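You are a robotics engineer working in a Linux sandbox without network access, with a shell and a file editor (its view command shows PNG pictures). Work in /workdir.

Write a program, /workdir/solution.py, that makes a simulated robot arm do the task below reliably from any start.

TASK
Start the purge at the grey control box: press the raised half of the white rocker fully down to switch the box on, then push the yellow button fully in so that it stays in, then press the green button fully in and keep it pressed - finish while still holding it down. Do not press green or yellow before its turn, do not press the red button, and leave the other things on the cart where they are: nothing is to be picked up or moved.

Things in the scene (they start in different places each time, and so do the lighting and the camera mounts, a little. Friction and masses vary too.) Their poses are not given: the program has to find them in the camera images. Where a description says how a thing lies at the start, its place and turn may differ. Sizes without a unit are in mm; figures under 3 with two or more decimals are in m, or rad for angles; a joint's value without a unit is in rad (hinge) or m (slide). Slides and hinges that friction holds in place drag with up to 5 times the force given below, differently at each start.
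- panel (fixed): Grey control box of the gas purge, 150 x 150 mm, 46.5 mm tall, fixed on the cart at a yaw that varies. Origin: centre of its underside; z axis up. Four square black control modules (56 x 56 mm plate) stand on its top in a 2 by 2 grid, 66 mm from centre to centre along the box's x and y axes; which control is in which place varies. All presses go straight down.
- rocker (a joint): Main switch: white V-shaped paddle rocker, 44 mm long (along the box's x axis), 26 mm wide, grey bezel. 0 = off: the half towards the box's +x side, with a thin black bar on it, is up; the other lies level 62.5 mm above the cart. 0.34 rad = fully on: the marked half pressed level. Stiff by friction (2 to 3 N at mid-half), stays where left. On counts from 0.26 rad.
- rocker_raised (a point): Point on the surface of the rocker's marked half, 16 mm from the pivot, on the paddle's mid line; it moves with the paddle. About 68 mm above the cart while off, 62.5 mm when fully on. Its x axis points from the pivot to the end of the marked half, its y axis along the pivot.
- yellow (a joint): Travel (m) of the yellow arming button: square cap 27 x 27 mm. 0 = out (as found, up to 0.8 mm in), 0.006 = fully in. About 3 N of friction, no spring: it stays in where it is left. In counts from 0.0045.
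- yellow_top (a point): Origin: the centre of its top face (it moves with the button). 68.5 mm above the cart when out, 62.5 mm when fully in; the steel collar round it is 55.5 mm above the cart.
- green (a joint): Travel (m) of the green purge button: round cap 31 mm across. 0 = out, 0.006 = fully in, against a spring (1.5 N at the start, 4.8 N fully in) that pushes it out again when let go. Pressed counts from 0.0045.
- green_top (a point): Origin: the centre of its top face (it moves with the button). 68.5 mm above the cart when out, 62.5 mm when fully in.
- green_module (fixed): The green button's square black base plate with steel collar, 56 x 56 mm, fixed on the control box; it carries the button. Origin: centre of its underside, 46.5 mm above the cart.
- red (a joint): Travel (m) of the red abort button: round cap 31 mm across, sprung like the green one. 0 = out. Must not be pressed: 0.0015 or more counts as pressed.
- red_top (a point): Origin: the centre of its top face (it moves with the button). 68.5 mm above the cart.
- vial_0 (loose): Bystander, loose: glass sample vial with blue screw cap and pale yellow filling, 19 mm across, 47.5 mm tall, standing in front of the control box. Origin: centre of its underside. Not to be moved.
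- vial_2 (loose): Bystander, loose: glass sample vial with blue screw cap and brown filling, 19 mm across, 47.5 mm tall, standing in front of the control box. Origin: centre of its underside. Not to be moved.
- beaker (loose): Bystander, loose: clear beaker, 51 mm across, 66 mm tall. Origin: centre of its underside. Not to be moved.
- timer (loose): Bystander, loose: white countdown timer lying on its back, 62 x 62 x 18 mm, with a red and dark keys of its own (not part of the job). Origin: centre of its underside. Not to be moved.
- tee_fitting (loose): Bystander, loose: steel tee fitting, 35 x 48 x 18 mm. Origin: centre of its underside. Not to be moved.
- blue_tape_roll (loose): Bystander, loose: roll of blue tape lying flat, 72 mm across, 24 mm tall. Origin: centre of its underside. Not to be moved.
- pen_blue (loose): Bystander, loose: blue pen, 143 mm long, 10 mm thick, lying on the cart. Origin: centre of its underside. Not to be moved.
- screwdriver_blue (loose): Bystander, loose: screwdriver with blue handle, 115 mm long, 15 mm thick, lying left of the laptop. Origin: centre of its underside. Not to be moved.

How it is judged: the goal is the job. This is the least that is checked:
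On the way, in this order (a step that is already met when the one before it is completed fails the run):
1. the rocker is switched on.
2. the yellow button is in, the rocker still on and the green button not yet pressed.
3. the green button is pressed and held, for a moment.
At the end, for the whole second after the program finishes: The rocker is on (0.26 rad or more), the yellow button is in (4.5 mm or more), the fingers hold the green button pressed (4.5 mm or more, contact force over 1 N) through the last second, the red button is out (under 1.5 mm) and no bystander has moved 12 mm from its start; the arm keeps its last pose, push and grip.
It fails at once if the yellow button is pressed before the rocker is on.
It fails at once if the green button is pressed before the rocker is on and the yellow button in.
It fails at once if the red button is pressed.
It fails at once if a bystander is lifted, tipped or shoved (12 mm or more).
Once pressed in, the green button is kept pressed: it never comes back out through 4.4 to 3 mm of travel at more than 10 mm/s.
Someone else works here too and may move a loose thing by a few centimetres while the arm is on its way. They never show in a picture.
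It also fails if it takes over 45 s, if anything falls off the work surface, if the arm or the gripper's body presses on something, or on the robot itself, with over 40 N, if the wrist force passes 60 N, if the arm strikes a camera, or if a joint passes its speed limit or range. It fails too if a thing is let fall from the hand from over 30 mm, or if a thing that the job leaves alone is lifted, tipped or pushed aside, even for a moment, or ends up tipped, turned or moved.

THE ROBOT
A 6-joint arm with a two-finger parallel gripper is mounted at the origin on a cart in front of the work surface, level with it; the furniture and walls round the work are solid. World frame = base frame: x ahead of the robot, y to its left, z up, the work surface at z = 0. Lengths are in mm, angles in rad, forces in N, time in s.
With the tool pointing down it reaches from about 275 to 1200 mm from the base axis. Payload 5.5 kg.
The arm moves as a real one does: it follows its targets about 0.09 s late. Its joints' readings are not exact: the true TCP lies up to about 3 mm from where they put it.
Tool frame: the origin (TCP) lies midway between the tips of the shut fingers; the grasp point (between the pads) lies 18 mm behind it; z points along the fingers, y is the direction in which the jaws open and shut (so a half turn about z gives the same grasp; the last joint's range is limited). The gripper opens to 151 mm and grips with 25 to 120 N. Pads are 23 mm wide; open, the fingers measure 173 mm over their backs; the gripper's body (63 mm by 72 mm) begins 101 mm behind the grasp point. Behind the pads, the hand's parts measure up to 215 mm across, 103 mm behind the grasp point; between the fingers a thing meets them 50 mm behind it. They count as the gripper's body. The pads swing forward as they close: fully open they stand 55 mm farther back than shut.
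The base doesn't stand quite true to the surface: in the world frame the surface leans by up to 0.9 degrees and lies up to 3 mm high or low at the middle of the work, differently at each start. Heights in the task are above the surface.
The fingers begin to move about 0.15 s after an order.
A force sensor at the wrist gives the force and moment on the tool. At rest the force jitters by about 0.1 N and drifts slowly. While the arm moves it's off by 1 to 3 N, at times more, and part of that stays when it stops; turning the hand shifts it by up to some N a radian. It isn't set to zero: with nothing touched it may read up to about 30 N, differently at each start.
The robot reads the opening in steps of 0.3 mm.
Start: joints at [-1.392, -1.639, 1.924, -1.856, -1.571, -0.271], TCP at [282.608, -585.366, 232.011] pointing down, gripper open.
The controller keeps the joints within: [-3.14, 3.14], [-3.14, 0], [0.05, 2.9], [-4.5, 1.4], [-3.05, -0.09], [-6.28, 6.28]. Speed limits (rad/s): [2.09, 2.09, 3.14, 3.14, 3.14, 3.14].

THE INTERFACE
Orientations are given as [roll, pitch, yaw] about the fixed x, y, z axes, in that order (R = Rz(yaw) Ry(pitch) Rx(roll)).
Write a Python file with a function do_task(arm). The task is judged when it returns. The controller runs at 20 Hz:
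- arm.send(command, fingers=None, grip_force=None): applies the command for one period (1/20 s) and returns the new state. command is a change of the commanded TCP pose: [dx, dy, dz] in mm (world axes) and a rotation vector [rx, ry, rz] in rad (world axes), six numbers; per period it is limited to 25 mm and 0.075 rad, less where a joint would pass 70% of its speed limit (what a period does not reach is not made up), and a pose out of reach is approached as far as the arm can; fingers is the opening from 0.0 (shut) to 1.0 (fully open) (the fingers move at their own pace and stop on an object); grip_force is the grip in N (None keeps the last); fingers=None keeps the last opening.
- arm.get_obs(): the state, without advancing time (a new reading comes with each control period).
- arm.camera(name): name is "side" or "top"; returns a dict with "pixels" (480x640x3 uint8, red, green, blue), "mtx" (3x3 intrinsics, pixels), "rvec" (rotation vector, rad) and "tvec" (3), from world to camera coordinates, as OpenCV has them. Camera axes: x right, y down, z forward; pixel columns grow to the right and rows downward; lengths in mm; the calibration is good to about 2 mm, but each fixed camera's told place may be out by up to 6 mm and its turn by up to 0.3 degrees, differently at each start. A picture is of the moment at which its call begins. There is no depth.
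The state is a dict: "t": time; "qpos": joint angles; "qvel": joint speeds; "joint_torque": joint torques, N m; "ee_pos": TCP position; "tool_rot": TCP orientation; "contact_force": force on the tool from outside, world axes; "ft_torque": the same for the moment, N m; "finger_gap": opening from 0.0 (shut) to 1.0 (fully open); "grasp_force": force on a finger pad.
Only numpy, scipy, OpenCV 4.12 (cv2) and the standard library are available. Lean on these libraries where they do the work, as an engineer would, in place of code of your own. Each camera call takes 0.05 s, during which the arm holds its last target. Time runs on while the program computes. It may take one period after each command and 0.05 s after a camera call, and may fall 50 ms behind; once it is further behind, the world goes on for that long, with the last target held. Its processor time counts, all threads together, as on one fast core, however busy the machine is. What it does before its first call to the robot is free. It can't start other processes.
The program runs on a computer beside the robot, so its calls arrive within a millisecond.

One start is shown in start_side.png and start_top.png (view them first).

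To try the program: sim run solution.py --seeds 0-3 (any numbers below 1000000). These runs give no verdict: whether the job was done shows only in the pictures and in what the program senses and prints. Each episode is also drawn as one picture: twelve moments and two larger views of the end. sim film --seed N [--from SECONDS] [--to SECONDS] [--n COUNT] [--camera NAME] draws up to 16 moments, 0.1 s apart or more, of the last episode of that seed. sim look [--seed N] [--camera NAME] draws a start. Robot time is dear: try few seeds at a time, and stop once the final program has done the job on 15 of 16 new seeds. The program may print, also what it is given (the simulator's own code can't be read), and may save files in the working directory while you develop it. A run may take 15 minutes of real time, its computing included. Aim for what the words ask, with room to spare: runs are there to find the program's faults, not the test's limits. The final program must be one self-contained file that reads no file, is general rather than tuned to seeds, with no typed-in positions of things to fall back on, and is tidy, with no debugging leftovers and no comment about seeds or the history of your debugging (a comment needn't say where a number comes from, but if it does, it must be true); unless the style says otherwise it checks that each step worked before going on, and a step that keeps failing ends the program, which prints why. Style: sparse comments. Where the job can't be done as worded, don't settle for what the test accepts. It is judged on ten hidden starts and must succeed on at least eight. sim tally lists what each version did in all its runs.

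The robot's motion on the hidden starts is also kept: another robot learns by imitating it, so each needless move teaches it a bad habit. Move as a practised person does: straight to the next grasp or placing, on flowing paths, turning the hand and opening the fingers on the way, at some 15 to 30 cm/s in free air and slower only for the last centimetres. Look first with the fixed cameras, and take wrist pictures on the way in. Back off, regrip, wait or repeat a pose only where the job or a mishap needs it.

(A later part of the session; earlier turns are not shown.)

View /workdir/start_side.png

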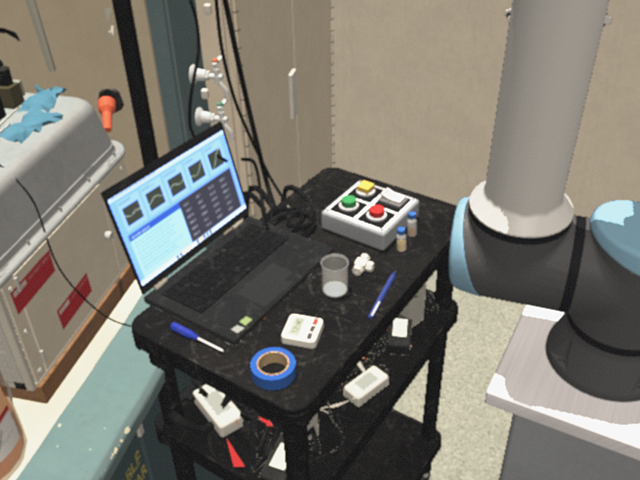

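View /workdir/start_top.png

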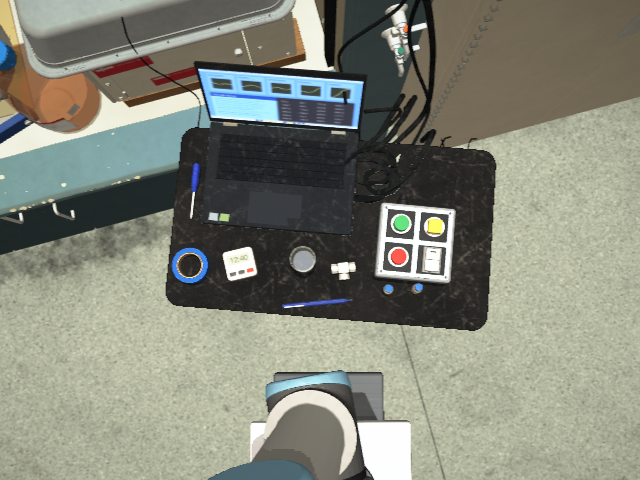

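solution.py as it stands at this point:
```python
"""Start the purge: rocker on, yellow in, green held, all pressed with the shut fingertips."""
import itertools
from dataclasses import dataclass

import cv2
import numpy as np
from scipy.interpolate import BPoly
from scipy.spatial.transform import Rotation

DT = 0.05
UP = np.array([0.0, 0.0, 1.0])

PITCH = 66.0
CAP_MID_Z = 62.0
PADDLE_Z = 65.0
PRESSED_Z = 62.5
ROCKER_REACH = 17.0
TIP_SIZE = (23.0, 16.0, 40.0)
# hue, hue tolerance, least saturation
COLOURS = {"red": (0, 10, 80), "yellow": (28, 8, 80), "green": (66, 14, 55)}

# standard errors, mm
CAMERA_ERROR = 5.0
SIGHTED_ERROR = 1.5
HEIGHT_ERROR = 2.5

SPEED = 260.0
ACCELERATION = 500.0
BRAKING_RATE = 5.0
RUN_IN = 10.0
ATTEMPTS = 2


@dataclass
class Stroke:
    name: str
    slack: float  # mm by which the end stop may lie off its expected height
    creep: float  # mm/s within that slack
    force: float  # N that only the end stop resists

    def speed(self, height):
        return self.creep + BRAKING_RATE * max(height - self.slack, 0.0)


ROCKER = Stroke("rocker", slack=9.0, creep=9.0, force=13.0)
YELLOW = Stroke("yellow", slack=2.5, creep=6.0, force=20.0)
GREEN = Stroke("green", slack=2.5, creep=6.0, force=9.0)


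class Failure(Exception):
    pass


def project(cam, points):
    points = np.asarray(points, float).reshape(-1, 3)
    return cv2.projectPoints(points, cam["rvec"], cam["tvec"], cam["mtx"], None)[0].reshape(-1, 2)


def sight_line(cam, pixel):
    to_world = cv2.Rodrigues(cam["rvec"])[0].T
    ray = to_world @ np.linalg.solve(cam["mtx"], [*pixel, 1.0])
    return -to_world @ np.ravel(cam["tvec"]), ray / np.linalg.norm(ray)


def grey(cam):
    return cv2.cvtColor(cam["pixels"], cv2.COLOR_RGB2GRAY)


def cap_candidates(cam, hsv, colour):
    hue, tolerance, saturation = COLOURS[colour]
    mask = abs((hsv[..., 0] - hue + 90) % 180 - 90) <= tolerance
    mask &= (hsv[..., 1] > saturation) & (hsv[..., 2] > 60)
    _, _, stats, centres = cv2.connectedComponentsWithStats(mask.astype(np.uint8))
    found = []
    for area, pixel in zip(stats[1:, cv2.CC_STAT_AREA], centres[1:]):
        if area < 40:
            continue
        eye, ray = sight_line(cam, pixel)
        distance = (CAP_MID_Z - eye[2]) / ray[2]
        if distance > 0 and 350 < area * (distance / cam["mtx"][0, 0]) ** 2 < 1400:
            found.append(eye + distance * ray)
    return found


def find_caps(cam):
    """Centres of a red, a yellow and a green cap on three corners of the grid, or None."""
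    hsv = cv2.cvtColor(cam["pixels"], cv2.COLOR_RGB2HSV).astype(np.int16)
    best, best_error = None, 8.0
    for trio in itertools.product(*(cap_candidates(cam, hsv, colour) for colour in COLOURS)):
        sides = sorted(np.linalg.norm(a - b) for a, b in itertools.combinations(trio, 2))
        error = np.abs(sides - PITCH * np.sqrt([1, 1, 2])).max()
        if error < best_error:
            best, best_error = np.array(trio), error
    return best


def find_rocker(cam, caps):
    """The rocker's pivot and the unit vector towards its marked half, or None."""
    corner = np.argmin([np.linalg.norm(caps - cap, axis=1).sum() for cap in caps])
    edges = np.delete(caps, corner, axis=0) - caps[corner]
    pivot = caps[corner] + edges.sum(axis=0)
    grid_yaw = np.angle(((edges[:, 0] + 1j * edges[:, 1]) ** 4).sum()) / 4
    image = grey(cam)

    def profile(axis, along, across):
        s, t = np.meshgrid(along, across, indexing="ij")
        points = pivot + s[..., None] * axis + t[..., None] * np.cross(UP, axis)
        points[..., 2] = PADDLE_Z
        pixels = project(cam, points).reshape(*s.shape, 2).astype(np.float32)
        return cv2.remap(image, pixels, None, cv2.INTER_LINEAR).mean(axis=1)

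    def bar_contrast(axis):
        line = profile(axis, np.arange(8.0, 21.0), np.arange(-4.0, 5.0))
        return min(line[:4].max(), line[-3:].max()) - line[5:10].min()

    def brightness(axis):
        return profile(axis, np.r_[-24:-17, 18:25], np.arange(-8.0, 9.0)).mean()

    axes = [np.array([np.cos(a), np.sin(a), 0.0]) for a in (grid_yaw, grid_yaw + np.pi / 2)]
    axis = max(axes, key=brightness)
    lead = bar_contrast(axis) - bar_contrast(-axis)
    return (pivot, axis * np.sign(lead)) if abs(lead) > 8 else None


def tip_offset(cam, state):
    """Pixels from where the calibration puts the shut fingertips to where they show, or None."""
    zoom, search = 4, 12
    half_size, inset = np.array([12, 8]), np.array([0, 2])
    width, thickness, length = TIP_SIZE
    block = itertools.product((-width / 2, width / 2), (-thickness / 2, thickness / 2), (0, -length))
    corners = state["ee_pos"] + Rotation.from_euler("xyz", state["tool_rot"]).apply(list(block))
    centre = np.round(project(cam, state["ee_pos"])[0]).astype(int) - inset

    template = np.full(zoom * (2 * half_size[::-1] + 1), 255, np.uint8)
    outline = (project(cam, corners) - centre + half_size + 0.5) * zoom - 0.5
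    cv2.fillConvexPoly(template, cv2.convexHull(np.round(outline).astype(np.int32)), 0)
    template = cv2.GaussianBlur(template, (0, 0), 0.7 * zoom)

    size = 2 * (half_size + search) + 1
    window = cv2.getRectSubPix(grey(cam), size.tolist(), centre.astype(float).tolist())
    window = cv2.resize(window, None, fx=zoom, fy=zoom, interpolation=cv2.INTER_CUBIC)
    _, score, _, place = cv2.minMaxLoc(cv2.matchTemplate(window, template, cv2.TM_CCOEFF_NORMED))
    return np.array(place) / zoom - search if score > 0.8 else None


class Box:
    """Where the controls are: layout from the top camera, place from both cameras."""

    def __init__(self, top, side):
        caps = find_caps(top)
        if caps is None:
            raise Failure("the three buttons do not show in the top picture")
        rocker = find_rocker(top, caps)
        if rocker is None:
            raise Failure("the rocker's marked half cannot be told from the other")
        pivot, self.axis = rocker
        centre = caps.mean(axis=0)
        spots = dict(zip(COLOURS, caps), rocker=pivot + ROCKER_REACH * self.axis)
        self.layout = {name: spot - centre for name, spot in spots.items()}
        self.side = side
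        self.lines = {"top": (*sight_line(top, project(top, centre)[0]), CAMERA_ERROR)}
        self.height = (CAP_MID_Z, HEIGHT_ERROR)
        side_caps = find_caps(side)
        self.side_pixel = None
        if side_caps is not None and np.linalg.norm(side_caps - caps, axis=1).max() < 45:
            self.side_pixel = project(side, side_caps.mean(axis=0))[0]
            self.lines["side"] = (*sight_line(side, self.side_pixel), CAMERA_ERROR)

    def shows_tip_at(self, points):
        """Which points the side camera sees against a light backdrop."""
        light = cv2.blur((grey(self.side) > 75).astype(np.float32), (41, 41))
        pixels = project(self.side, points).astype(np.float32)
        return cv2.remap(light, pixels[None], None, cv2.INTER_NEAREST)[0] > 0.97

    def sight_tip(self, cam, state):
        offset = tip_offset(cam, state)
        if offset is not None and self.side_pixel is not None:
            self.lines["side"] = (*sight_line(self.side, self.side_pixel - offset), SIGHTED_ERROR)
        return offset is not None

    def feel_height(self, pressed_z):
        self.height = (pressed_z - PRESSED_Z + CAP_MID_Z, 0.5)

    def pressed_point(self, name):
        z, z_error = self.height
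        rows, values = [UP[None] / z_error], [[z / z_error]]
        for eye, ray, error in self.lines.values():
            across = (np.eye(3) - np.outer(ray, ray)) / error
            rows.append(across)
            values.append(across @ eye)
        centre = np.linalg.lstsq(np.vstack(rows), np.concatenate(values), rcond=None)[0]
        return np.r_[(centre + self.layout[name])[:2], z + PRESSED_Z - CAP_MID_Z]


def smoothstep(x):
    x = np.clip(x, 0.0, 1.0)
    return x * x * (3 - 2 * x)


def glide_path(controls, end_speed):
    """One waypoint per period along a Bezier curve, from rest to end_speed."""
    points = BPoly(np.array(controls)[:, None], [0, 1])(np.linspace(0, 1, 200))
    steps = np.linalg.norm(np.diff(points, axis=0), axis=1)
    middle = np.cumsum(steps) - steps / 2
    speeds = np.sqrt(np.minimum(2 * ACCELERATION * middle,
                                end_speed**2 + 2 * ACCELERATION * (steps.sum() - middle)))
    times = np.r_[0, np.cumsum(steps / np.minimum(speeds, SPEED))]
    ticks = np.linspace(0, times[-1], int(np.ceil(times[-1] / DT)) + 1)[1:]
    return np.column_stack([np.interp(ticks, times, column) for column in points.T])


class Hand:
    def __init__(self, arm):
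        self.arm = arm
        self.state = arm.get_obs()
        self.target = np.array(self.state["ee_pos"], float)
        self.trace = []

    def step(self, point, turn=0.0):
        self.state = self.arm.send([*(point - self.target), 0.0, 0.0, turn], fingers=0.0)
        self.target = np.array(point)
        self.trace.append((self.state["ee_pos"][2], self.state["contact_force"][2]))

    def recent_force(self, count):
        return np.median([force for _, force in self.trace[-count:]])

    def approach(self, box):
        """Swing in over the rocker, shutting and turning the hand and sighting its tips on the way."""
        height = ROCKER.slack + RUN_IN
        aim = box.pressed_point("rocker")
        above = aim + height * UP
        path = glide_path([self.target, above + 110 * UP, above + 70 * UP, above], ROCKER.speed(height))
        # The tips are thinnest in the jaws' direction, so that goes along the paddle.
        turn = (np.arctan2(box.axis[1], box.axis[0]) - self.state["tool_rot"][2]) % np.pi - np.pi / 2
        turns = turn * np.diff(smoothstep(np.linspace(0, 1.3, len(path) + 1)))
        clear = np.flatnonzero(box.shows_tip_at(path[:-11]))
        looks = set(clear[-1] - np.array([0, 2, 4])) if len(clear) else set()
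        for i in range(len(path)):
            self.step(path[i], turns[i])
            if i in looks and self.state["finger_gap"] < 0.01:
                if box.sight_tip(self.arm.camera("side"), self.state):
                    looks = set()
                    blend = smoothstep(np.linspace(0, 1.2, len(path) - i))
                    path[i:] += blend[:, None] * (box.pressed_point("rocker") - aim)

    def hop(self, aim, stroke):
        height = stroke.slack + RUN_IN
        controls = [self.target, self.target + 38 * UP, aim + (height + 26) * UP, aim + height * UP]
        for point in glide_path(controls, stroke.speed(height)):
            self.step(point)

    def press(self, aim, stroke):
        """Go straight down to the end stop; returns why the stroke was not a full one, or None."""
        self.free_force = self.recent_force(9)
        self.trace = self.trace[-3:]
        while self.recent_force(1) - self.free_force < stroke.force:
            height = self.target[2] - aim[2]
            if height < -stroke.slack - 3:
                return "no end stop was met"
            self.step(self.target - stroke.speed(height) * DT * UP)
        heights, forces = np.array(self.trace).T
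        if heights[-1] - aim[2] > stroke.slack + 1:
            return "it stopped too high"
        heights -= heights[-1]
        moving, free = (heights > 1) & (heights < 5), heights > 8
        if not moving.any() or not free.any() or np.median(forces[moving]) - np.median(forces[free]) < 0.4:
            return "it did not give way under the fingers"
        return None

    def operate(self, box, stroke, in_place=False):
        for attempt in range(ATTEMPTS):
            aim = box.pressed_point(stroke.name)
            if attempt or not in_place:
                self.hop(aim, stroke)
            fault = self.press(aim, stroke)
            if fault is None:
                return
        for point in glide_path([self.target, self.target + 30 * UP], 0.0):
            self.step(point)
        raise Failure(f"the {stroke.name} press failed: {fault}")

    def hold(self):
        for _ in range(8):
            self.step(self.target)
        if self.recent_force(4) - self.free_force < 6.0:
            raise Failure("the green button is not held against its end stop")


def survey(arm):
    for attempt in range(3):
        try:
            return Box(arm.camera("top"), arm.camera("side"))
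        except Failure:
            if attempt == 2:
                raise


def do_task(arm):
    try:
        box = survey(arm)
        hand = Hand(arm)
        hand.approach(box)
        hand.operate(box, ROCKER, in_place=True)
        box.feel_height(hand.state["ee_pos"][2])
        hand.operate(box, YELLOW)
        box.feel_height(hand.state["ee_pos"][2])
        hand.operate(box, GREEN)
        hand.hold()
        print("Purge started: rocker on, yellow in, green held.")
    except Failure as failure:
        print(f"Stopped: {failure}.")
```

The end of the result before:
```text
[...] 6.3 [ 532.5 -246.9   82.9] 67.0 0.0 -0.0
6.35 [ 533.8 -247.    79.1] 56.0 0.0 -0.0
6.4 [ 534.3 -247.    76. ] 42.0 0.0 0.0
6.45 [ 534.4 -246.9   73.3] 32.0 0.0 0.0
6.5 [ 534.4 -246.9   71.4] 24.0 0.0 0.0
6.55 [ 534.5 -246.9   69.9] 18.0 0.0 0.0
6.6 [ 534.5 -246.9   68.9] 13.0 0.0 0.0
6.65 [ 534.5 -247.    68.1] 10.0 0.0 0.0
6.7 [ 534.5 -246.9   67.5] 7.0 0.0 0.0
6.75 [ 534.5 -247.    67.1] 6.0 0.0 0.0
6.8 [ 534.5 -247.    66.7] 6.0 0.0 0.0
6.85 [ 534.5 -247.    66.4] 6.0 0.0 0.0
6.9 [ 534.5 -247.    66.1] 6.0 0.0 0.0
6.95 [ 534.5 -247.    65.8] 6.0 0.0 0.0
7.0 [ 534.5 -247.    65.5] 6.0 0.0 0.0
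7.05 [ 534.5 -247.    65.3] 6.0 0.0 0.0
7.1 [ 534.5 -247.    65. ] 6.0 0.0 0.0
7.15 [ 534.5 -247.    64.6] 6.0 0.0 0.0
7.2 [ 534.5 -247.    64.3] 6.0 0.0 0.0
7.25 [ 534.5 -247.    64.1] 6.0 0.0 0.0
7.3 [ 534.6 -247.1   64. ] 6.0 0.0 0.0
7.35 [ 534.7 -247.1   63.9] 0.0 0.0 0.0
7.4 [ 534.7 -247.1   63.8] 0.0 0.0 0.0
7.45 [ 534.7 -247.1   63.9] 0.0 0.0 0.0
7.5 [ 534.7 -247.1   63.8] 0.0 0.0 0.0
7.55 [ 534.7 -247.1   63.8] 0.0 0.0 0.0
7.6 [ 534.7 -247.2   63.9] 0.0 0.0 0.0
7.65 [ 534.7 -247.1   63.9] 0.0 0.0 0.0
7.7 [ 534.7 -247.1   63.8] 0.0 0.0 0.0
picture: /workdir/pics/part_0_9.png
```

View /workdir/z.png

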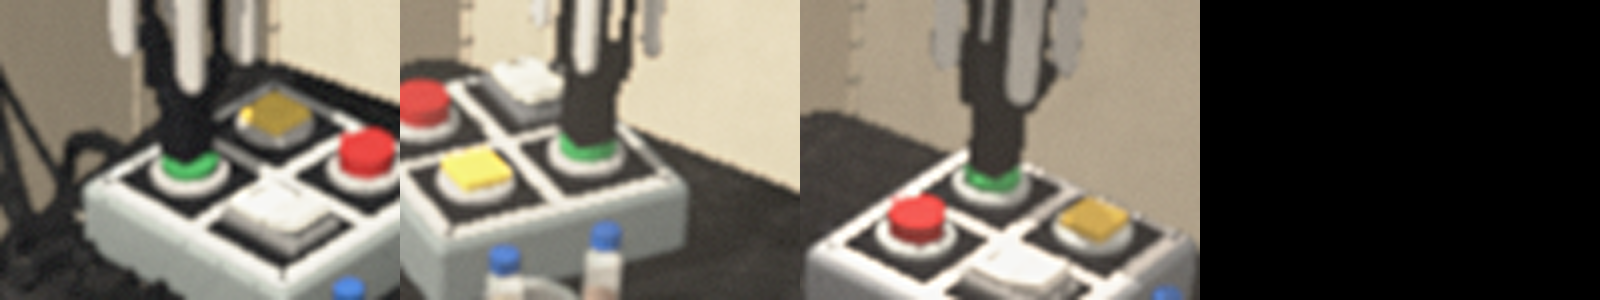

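```bash
cd /workdir; python3 - <<'E'
s=open('solution.py').read()
def rep(a,b):
    global s
    assert a in s,a
    s=s.replace(a,b)
rep('''    name: str
''','''    name: str
    travel: float  # least mm from first touch to the end stop
''')
rep('"rocker", slack','"rocker", travel=7.0, slack');rep('"yellow", slack','"yellow", travel=5.2, slack');rep('"green", slack','"green", travel=6.0, slack')
rep('''        self.trace = []
''','''        self.free_force = self.state["contact_force"][2]
        self.trace = []
''')
rep('''        moving, free = (heights > 1) & (heights < 5), heights > 8
        if not moving.any() or not free.any() or np.median(forces[moving]) - np.median(forces[free]) < 0.4:
''','''        before = forces[heights > stroke.travel + 1][-5:]
        during = forces[abs(heights - stroke.travel + 1.7) < 1.4]
        if not len(before) or not len(during) or np.median(during) - np.median(before) < LEAST_DRAG:
''')
rep('ATTEMPTS = 2\n','LEAST_DRAG = 0.4\nATTEMPTS = 2\n')
rep('''    half_size, inset = np.array([12, 8]), np.array([0, 2])''','''    half_size, inset = np.array([12, 8]), np.array([0, 2])''')
open('solution.py','w').write(s)
E
mkdir -p looks; for s in $(seq 100 129); do for c in top side; do p=$(sim look --seed $s --camera $c | sed 's/picture: //'); mv $p looks/${s}_$c.png; done; done
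cat > t4.py <<'E'
import solution as S, pickle,glob,numpy as np,cv2
np.set_printoptions(precision=1,suppress=True,linewidth=200)
d=pickle.load(open('data/g62973.pkl','rb')); T=[]
for s in range(100,130):
    c={n:dict(d[n],pixels=cv2.imread(f'looks/{s}_{n}.png')[...,::-1].copy()) for n in('top','side')}
    A,B=S.find_caps(c['top']),S.find_caps(c['side'])
    r=None if A is None else S.find_rocker(c['top'],A)
    print(s,A is not None,None if B is None else (B-A).std(0)[:2],r and np.degrees(np.arctan2(r[1][1],r[1][0])).round())
    im=cv2.resize(c['top']['pixels'],None,fx=2,fy=2,interpolation=cv2.INTER_CUBIC)
    u,v=(S.project(c['top'],r[0]+17*r[1]+3*S.UP)[0]*2+.5).astype(int); cv2.circle(im,(u,v),3,(255,0,255),-1)
    u,v=(S.project(c['top'],(A.sum(0)+r[0])/4)[0]*2).astype(int); T.append(im[v-120:v+120,u-120:u+120])
cv2.imwrite('z.png',np.vstack([np.hstack(T[i:i+6]) for i in range(0,30,6)])[...,::-1])
E
python3 t4.py
```

View /workdir/z.png

```text
100 True [2.2 2.2] -37.0
101 True [3.2 3.1] -3.0
102 True [0.7 1.2] -28.0
103 True [3.  2.6] 8.0
104 True [2.1 2.7] -1.0
105 True [1.  1.7] -21.0
106 True [1.4 3. ] 12.0
107 True [1.4 2.4] 13.0
108 True [2.1 2.4] -14.0
109 True [2.  1.2] 3.0
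110 True [2.7 1.9] -6.0
111 True [1.1 1.4] 20.0
112 True [1.1 0.9] -15.0
113 True [2.1 1.6] -6.0
114 True [3.2 3.6] 4.0
115 True [2.3 4. ] 6.0
116 True [2.5 2.1] 0.0
117 True [3.5 4. ] 1.0
118 True [1.2 2.9] 0.0
119 True [1.3 0.9] 3.0
120 True [0.8 0.7] 14.0
121 True [2.2 2.6] 13.0
122 True [1.5 3.5] 10.0
123 True [1.9 2.3] 7.0
124 True [2.7 3.4] -0.0
125 True [2.7 2.1] -18.0
126 True [0.5 0.4] 36.0
127 True [2.8 2. ] 7.0
128 True [2.1 1. ] 0.0
129 True [3.3 1.8] 2.0
```

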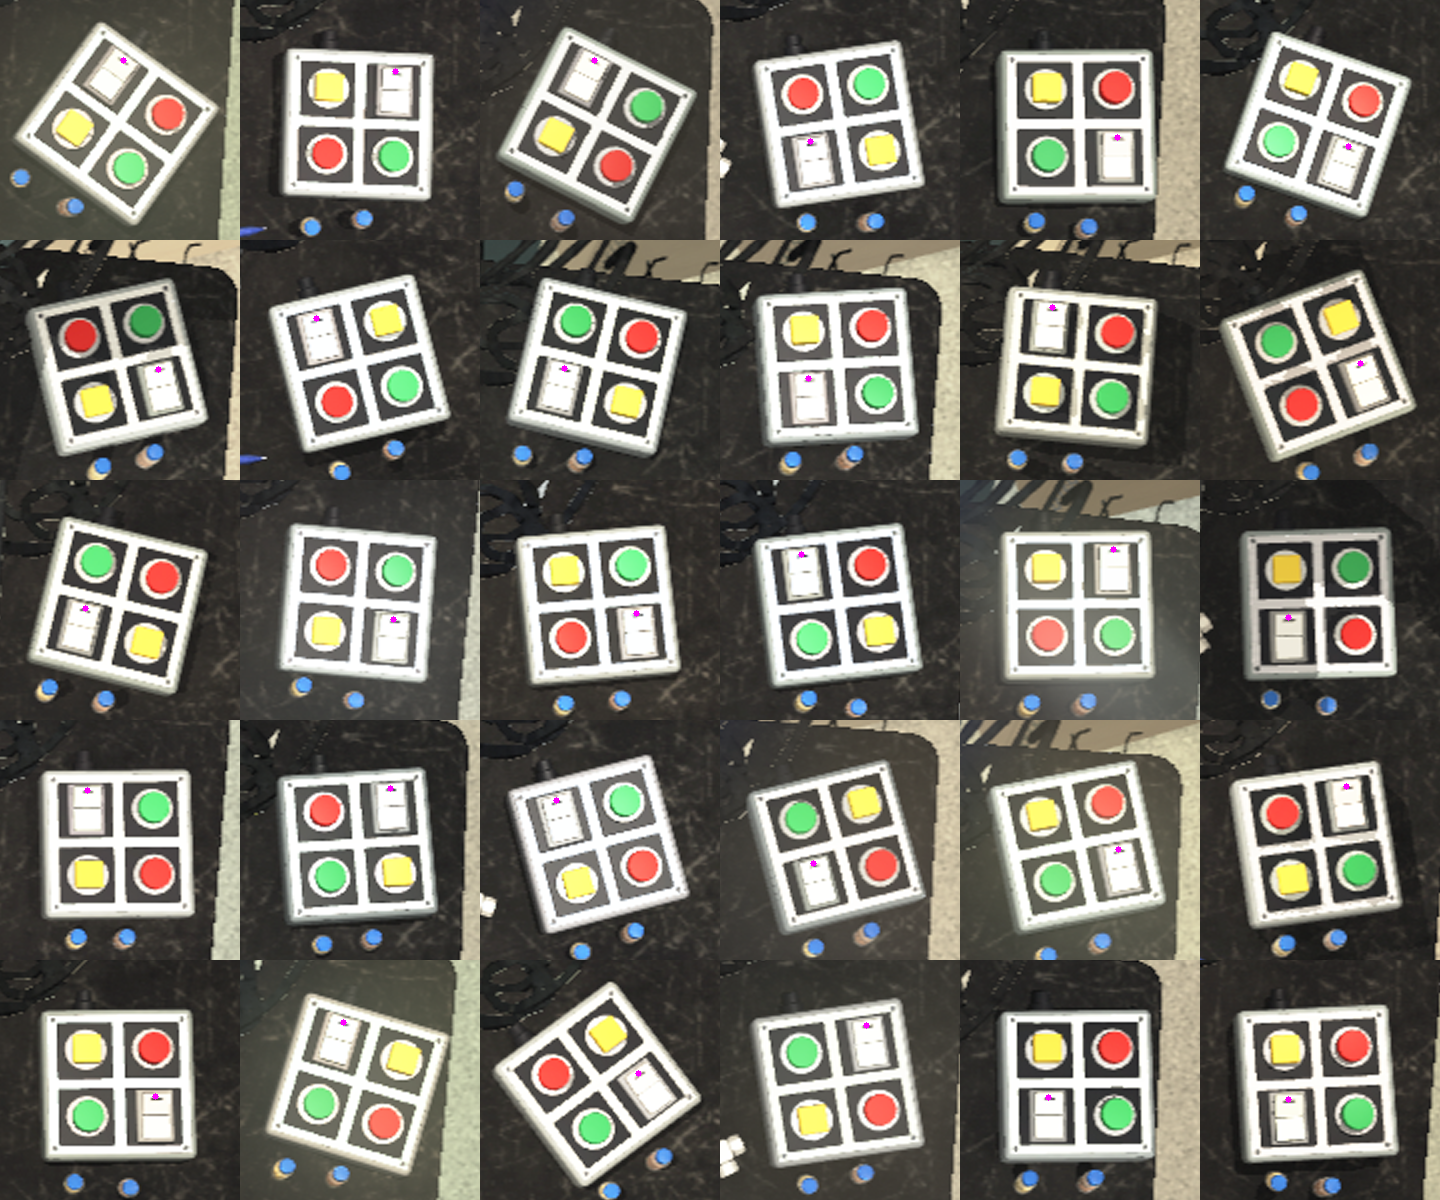

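```bash
cd /workdir; cat > t5.py <<'E'
import pickle,glob,numpy as np,cv2
src=open('solution.py').read().replace("    return (pivot, axis * np.sign(lead))","    M.append((lead,abs(brightness(axes[0])-brightness(axes[1]))))\n    return (pivot, axis * np.sign(lead))")
import types,sys; S=types.ModuleType('S'); sys.modules['S']=S; S.M=[]; exec(src,S.__dict__)
d=pickle.load(open('data/g62973.pkl','rb'))
C=[{n:dict(d[n],pixels=cv2.imread(f'looks/{s}_{n}.png')[...,::-1].copy()) for n in('top','side')} for s in range(100,130)]+[pickle.load(open(f,'rb')) for f in glob.glob('data/*')]
H={'top':[],'side':[]}
for c in C:
    S.find_rocker(c['top'],S.find_caps(c['top']))
    for n in H:
        A=S.find_caps(c[n]); h=cv2.cvtColor(c[n]['pixels'],cv2.COLOR_RGB2HSV)
        H[n].append([np.median(h[v-2:v+3,u-3:u+4].reshape(-1,3),0) for u,v in S.project(c[n],A).round().astype(int)])
M=np.array(S.M); print(np.sort(M[:,0]).round(),np.sort(M[:,1]).round())
for n in H: print(n,np.min(H[n],0),np.max(H[n],0),sep='\n')
E
python3 t5.py
```

```text
[ 38.  67.  70.  70.  71.  71.  72.  74.  76.  76.  78.  82.  83.  83.
  84.  85.  88.  91.  95.  95.  96.  96.  96.  97.  98. 101. 103. 104.
 113. 114. 117. 119. 120. 123. 124. 125. 133. 134. 138. 145. 155. 164.] [ 89. 100. 100. 103. 104. 107. 114. 114. 115. 116. 116. 118. 120. 123.
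 124. 124. 125. 125. 125. 125. 125. 126. 127. 128. 128. 129. 129. 129.
 130. 135. 139. 140. 141. 142. 143. 144. 146. 148. 148. 152. 153. 176.]
top
[[  1. 130. 219.]
 [ 24. 117. 233.]
 [ 63. 107. 163.]]
[[  4. 201. 255.]
 [ 30. 186. 255.]
 [ 68. 159. 254.]]
side
[[  0. 147. 174.]
 [ 21. 110. 201.]
 [ 61. 100. 130.]]
[[  2. 183. 247.]
 [ 30. 150. 248.]
 [ 66. 137. 236.]]
```

```bash
cd /workdir; python3 - <<'E'
s=open('solution.py').read()
def rep(a,b):
    global s
    assert a in s,a
    s=s.replace(a,b)
rep('(28, 8, 80)','(27, 9, 80)')
rep('''            if fault is None:
                return
''','''            if fault is None:
                print(f"{stroke.name}: at its end stop, z = {self.state['ee_pos'][2]:.1f} mm")
                return
            print(f"{stroke.name}: {fault}")
''')
rep('''        if offset is not None and self.side_pixel is not None:
            self.lines["side"] = (*sight_line(self.side, self.side_pixel - offset), SIGHTED_ERROR)
        return offset is not None
''','''        if offset is None or self.side_pixel is None:
            return False
        self.lines["side"] = (*sight_line(self.side, self.side_pixel - offset), SIGHTED_ERROR)
        return True
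''')
rep('''    def sight_tip(self, cam, state):
''','''    def sight_tip(self, cam, state):
        """Take out the side camera's error by where it sees the fingertips."""
''')
rep('''        for i in range(len(path)):
            self.step(path[i], turns[i])
            if i in looks and self.state["finger_gap"] < 0.01:
                if box.sight_tip(self.arm.camera("side"), self.state):
                    looks = set()
                    blend = smoothstep(np.linspace(0, 1.2, len(path) - i))
                    path[i:] += blend[:, None] * (box.pressed_point("rocker") - aim)
''','''        sighted = False
        for i in range(len(path)):
            self.step(path[i], turns[i])
            if i in looks and not sighted and self.state["finger_gap"] < 0.01:
                sighted = box.sight_tip(self.arm.camera("side"), self.state)
                blend = smoothstep(np.linspace(0, 1.2, len(path) - i))
                path[i:] += blend[:, None] * (box.pressed_point("rocker") - aim)
        if not sighted:
            print("fingertips not sighted: aiming by the cameras' calibration alone")
''')
open('solution.py','w').write(s)
E
cat > t6.py <<'E'
import solution as S,pickle,glob,numpy as np,cv2
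d=pickle.load(open('data/g62973.pkl','rb'))
C=[{n:dict(d[n],pixels=cv2.imread(f'looks/{s}_{n}.png')[...,::-1].copy()) for n in('top','side')} for s in range(100,130)]+[pickle.load(open(f,'rb')) for f in glob.glob('data/*')]
for c in C:
    b=S.Box(c['top'],c['side']); ab=b.pressed_point('rocker')+19*S.UP
    p=S.glide_path([d['obs']['ee_pos'],ab+110*S.UP,ab+70*S.UP,ab],59); k=np.flatnonzero(b.shows_tip_at(p[:-11]))
    print((len(b.lines),int(k[-1]),len(p)),end=' ')
E
python3 t6.py; echo; sim run solution.py --seeds 200-203
```

```text
(2, 36, 48) (1, 35, 47) (2, 39, 51) (1, 37, 49) (2, 31, 43) (1, 34, 46) (2, 36, 48) (2, 40, 52) (2, 41, 53) (1, 36, 48) (2, 43, 55) (2, 34, 46) (1, 38, 50) (2, 32, 44) (2, 35, 47) (1, 40, 52) (1, 39, 51) (1, 37, 49) (2, 40, 52) (2, 39, 51) (2, 41, 53) (2, 39, 51) (2, 36, 48) (2, 37, 49) (1, 31, 43) (2, 38, 50) (2, 36, 48) (2, 34, 46) (1, 37, 49) (2, 36, 48) (2, 32, 44) (2, 37, 49) (2, 35, 47) (2, 35, 47) (2, 36, 48) (2, 38, 50) (2, 33, 45) (2, 43, 55) (2, 39, 51) (2, 38, 50) (2, 42, 54) (2, 39, 51) 
seed 200: ran (9.15 s)
  peaks (forces smoothed over 0.04 s; joint_speed as a share of its limit): {'wrist_N': 29.59, 'joint_speed': 0.31}
  printed:
    rocker: at its end stop, z = 66.6 mm
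    yellow: at its end stop, z = 65.3 mm
    green: at its end stop, z = 65.3 mm
    Purge started: rocker on, yellow in, green held.
seed 201: ran (9.4 s)
  peaks (forces smoothed over 0.04 s; joint_speed as a share of its limit): {'wrist_N': 22.61, 'joint_speed': 0.32}
  printed:
    rocker: at its end stop, z = 58.9 mm
    yellow: at its end stop, z = 59.2 mm
    green: at its end stop, z = 59.6 mm
    Purge started: rocker on, yellow in, green held.
seed 202: ran (9.15 s)
  peaks (forces smoothed over 0.04 s; joint_speed as a share of its limit): {'wrist_N': 26.84, 'joint_speed': 0.21}
  printed:
    rocker: at its end stop, z = 60.8 mm
    yellow: at its end stop, z = 60.8 mm
    green: at its end stop, z = 60.8 mm
    Purge started: rocker on, yellow in, green held.
seed 203: ran (8.8 s)
  peaks (forces smoothed over 0.04 s; joint_speed as a share of its limit): {'wrist_N': 24.1, 'joint_speed': 0.29}
  printed:
    rocker: at its end stop, z = 67.5 mm
    yellow: at its end stop, z = 67.0 mm
    green: at its end stop, z = 66.6 mm
    Purge started: rocker on, yellow in, green held.
seed 200 drawn, picture: /workdir/pics/film_20_200.png
seed 201 drawn, picture: /workdir/pics/film_20_201.png
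seed 202 drawn, picture: /workdir/pics/film_20_202.png
seed 203 drawn, picture: /workdir/pics/film_20_203.png
4 run
```

```bash
cd /workdir; for r in 204-209 210-215; do sim run solution.py --seeds $r | grep -vE "drawn|printed"; done; sim tally
cat > m.py <<'E'
import cv2,glob,numpy as np
T=[]
for s in range(200,216):
    im=cv2.imread(sorted(glob.glob(f'pics/film_*_{s}.png'))[-1])[675+130:675+265,600+270:600+440]
    im=cv2.resize(im,None,fx=2.6,fy=2.6,interpolation=cv2.INTER_CUBIC); cv2.putText(im,str(s),(5,20),0,.7,(255,255,255),2); T.append(im)
cv2.imwrite('z.png',np.vstack([np.hstack(T[i:i+4]) for i in range(0,16,4)]))
E
python3 m.py
```

View /workdir/z.png

View /workdir/pics/film_20_203.png

```text
seed 204: ran (9.35 s)
  peaks (forces smoothed over 0.04 s; joint_speed as a share of its limit): {'wrist_N': 29.82, 'joint_speed': 0.25}
    rocker: at its end stop, z = 64.7 mm
    yellow: at its end stop, z = 64.4 mm
    green: at its end stop, z = 64.3 mm
    Purge started: rocker on, yellow in, green held.
seed 205: ran (9.2 s)
  peaks (forces smoothed over 0.04 s; joint_speed as a share of its limit): {'wrist_N': 28.86, 'joint_speed': 0.34}
    rocker: at its end stop, z = 63.2 mm
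    yellow: at its end stop, z = 62.7 mm
    green: at its end stop, z = 63.4 mm
    Purge started: rocker on, yellow in, green held.
seed 206: ran (9.2 s)
  peaks (forces smoothed over 0.04 s; joint_speed as a share of its limit): {'wrist_N': 27.33, 'joint_speed': 0.26}
    rocker: at its end stop, z = 62.6 mm
    yellow: at its end stop, z = 62.4 mm
    green: at its end stop, z = 63.5 mm
    Purge started: rocker on, yellow in, green held.
seed 207: ran (8.9 s)
  peaks (forces smoothed over 0.04 s; joint_speed as a share of its limit): {'wrist_N': 25.42, 'joint_speed': 0.22}
    rocker: at its end stop, z = 65.8 mm
    yellow: at its end stop, z = 65.5 mm
    green: at its end stop, z = 65.9 mm
    Purge started: rocker on, yellow in, green held.
seed 208: ran (9.1 s)
  peaks (forces smoothed over 0.04 s; joint_speed as a share of its limit): {'wrist_N': 25.24, 'joint_speed': 0.23}
    rocker: at its end stop, z = 63.4 mm
    yellow: at its end stop, z = 63.5 mm
    green: at its end stop, z = 63.0 mm
    Purge started: rocker on, yellow in, green held.
seed 209: ran (9.15 s)
  peaks (forces smoothed over 0.04 s; joint_speed as a share of its limit): {'wrist_N': 23.03, 'joint_speed': 0.39}
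    rocker: at its end stop, z = 64.9 mm
    yellow: at its end stop, z = 65.9 mm
    green: at its end stop, z = 65.4 mm
    Purge started: rocker on, yellow in, green held.
6 run
seed 210: ran (9.1 s)
  peaks (forces smoothed over 0.04 s; joint_speed as a share of its limit): {'wrist_N': 26.74, 'joint_speed': 0.29}
    rocker: at its end stop, z = 65.0 mm
    yellow: at its end stop, z = 64.3 mm
    green: at its end stop, z = 65.0 mm
    Purge started: rocker on, yellow in, green held.
seed 211: ran (9.25 s)
  peaks (forces smoothed over 0.04 s; joint_speed as a share of its limit): {'wrist_N': 27.54, 'joint_speed': 0.23}
    rocker: at its end stop, z = 61.3 mm
    yellow: at its end stop, z = 61.2 mm
    green: at its end stop, z = 61.6 mm
    Purge started: rocker on, yellow in, green held.
seed 212: ran (8.6 s)
  peaks (forces smoothed over 0.04 s; joint_speed as a share of its limit): {'wrist_N': 27.79, 'joint_speed': 0.22}
    rocker: at its end stop, z = 68.1 mm
    yellow: at its end stop, z = 68.8 mm
    green: at its end stop, z = 69.4 mm
    Purge started: rocker on, yellow in, green held.
seed 213: ran (9.15 s)
  peaks (forces smoothed over 0.04 s; joint_speed as a share of its limit): {'wrist_N': 22.84, 'joint_speed': 0.24}
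    rocker: at its end stop, z = 65.1 mm
    yellow: at its end stop, z = 65.7 mm
    green: at its end stop, z = 65.7 mm
    Purge started: rocker on, yellow in, green held.
seed 214: ran (9.2 s)
  peaks (forces smoothed over 0.04 s; joint_speed as a share of its limit): {'wrist_N': 28.09, 'joint_speed': 0.23}
    rocker: at its end stop, z = 62.9 mm
    yellow: at its end stop, z = 62.1 mm
    green: at its end stop, z = 62.9 mm
    Purge started: rocker on, yellow in, green held.
seed 215: ran (9.1 s)
  peaks (forces smoothed over 0.04 s; joint_speed as a share of its limit): {'wrist_N': 23.98, 'joint_speed': 0.23}
    rocker: at its end stop, z = 64.1 mm
    yellow: at its end stop, z = 63.8 mm
    green: at its end stop, z = 64.6 mm
    Purge started: rocker on, yellow in, green held.
6 run
version 1, grab.py: 2 runs, on seeds 0-1; peak wrist force 0 N, highest fall 0 mm, largest shift of a thing to be left alone 0 mm
version 2, grab.py: 10 runs, on seeds 2-11; peak wrist force 0 N, highest fall 0 mm, largest shift of a thing to be left alone 0 mm
version 3, exp1.py: 1 runs, on seeds 11; peak wrist force 31 N, highest fall 0 mm, largest shift of a thing to be left alone 0 mm
version 4, dbg.py: 3 runs, on seeds 2,9,11; peak wrist force 28 N, highest fall 0 mm, largest shift of a thing to be left alone 0 mm
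version 5, solution.py as it stands: 16 runs, on seeds 200-215; peak wrist force 30 N, highest fall 0 mm, largest shift of a thing to be left alone 0 mm
```

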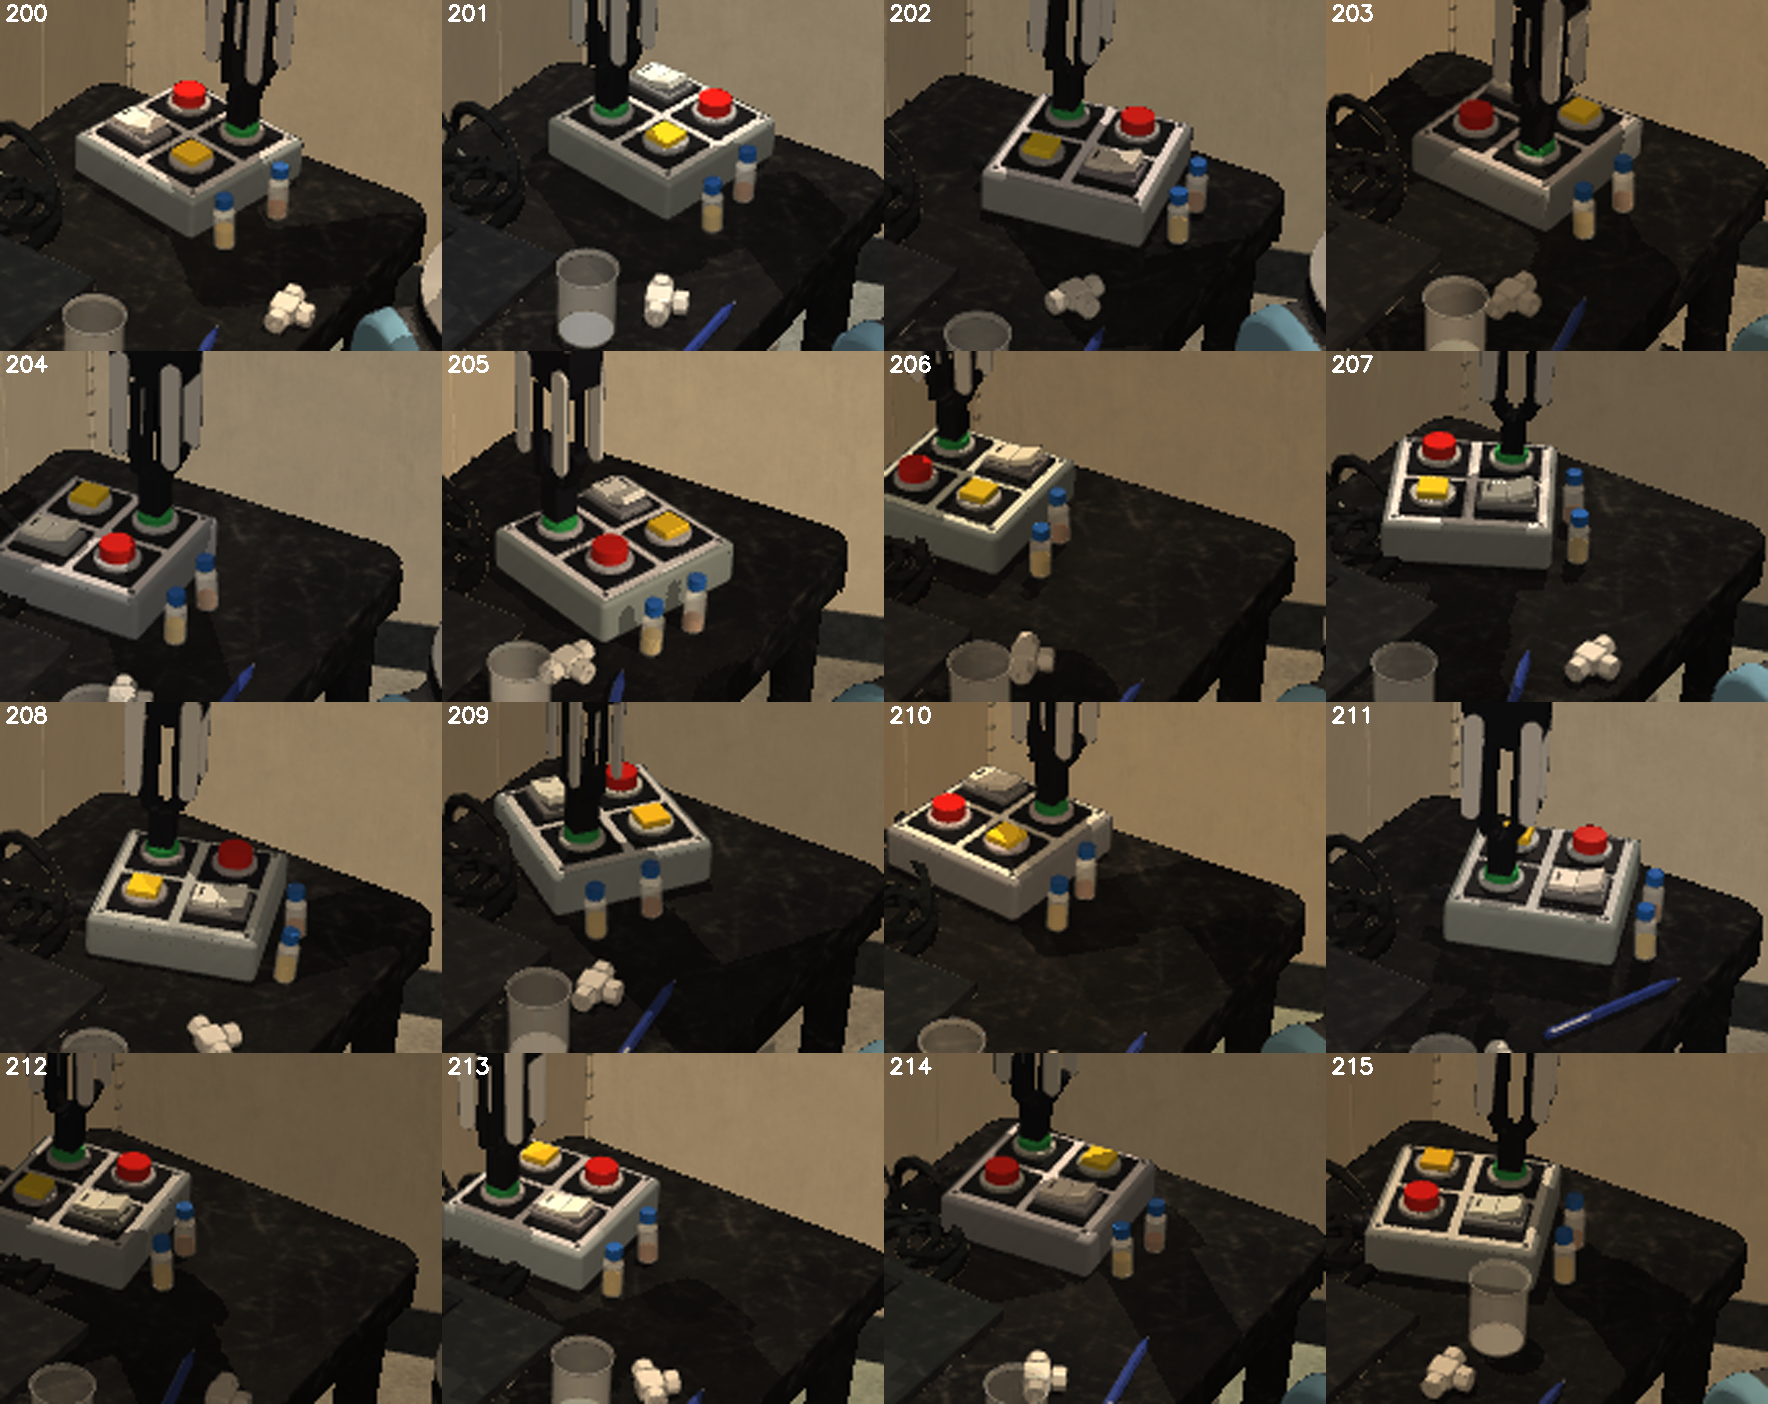

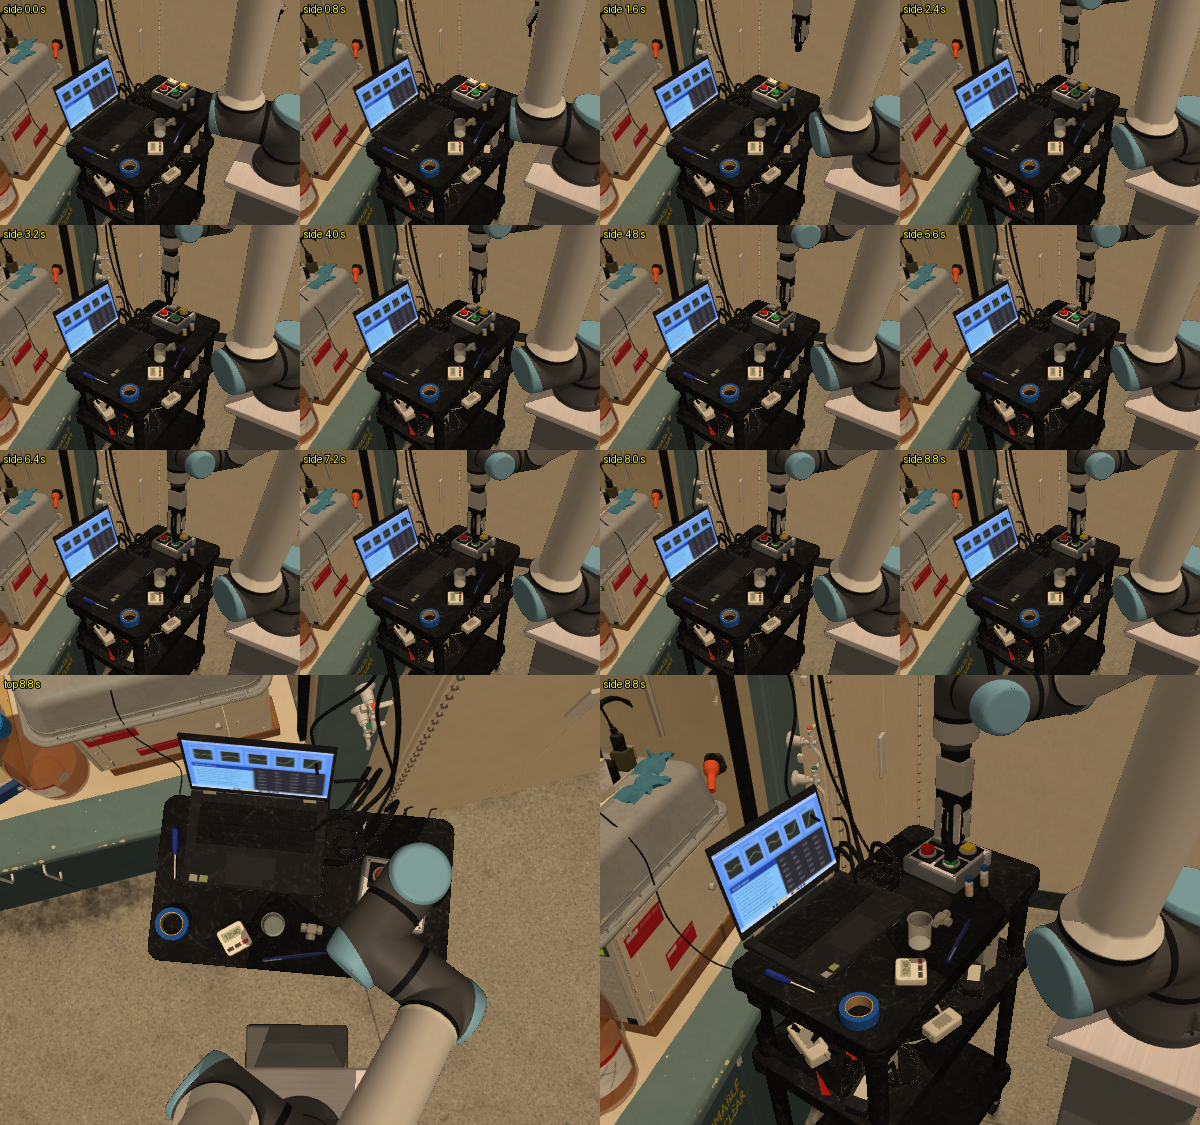

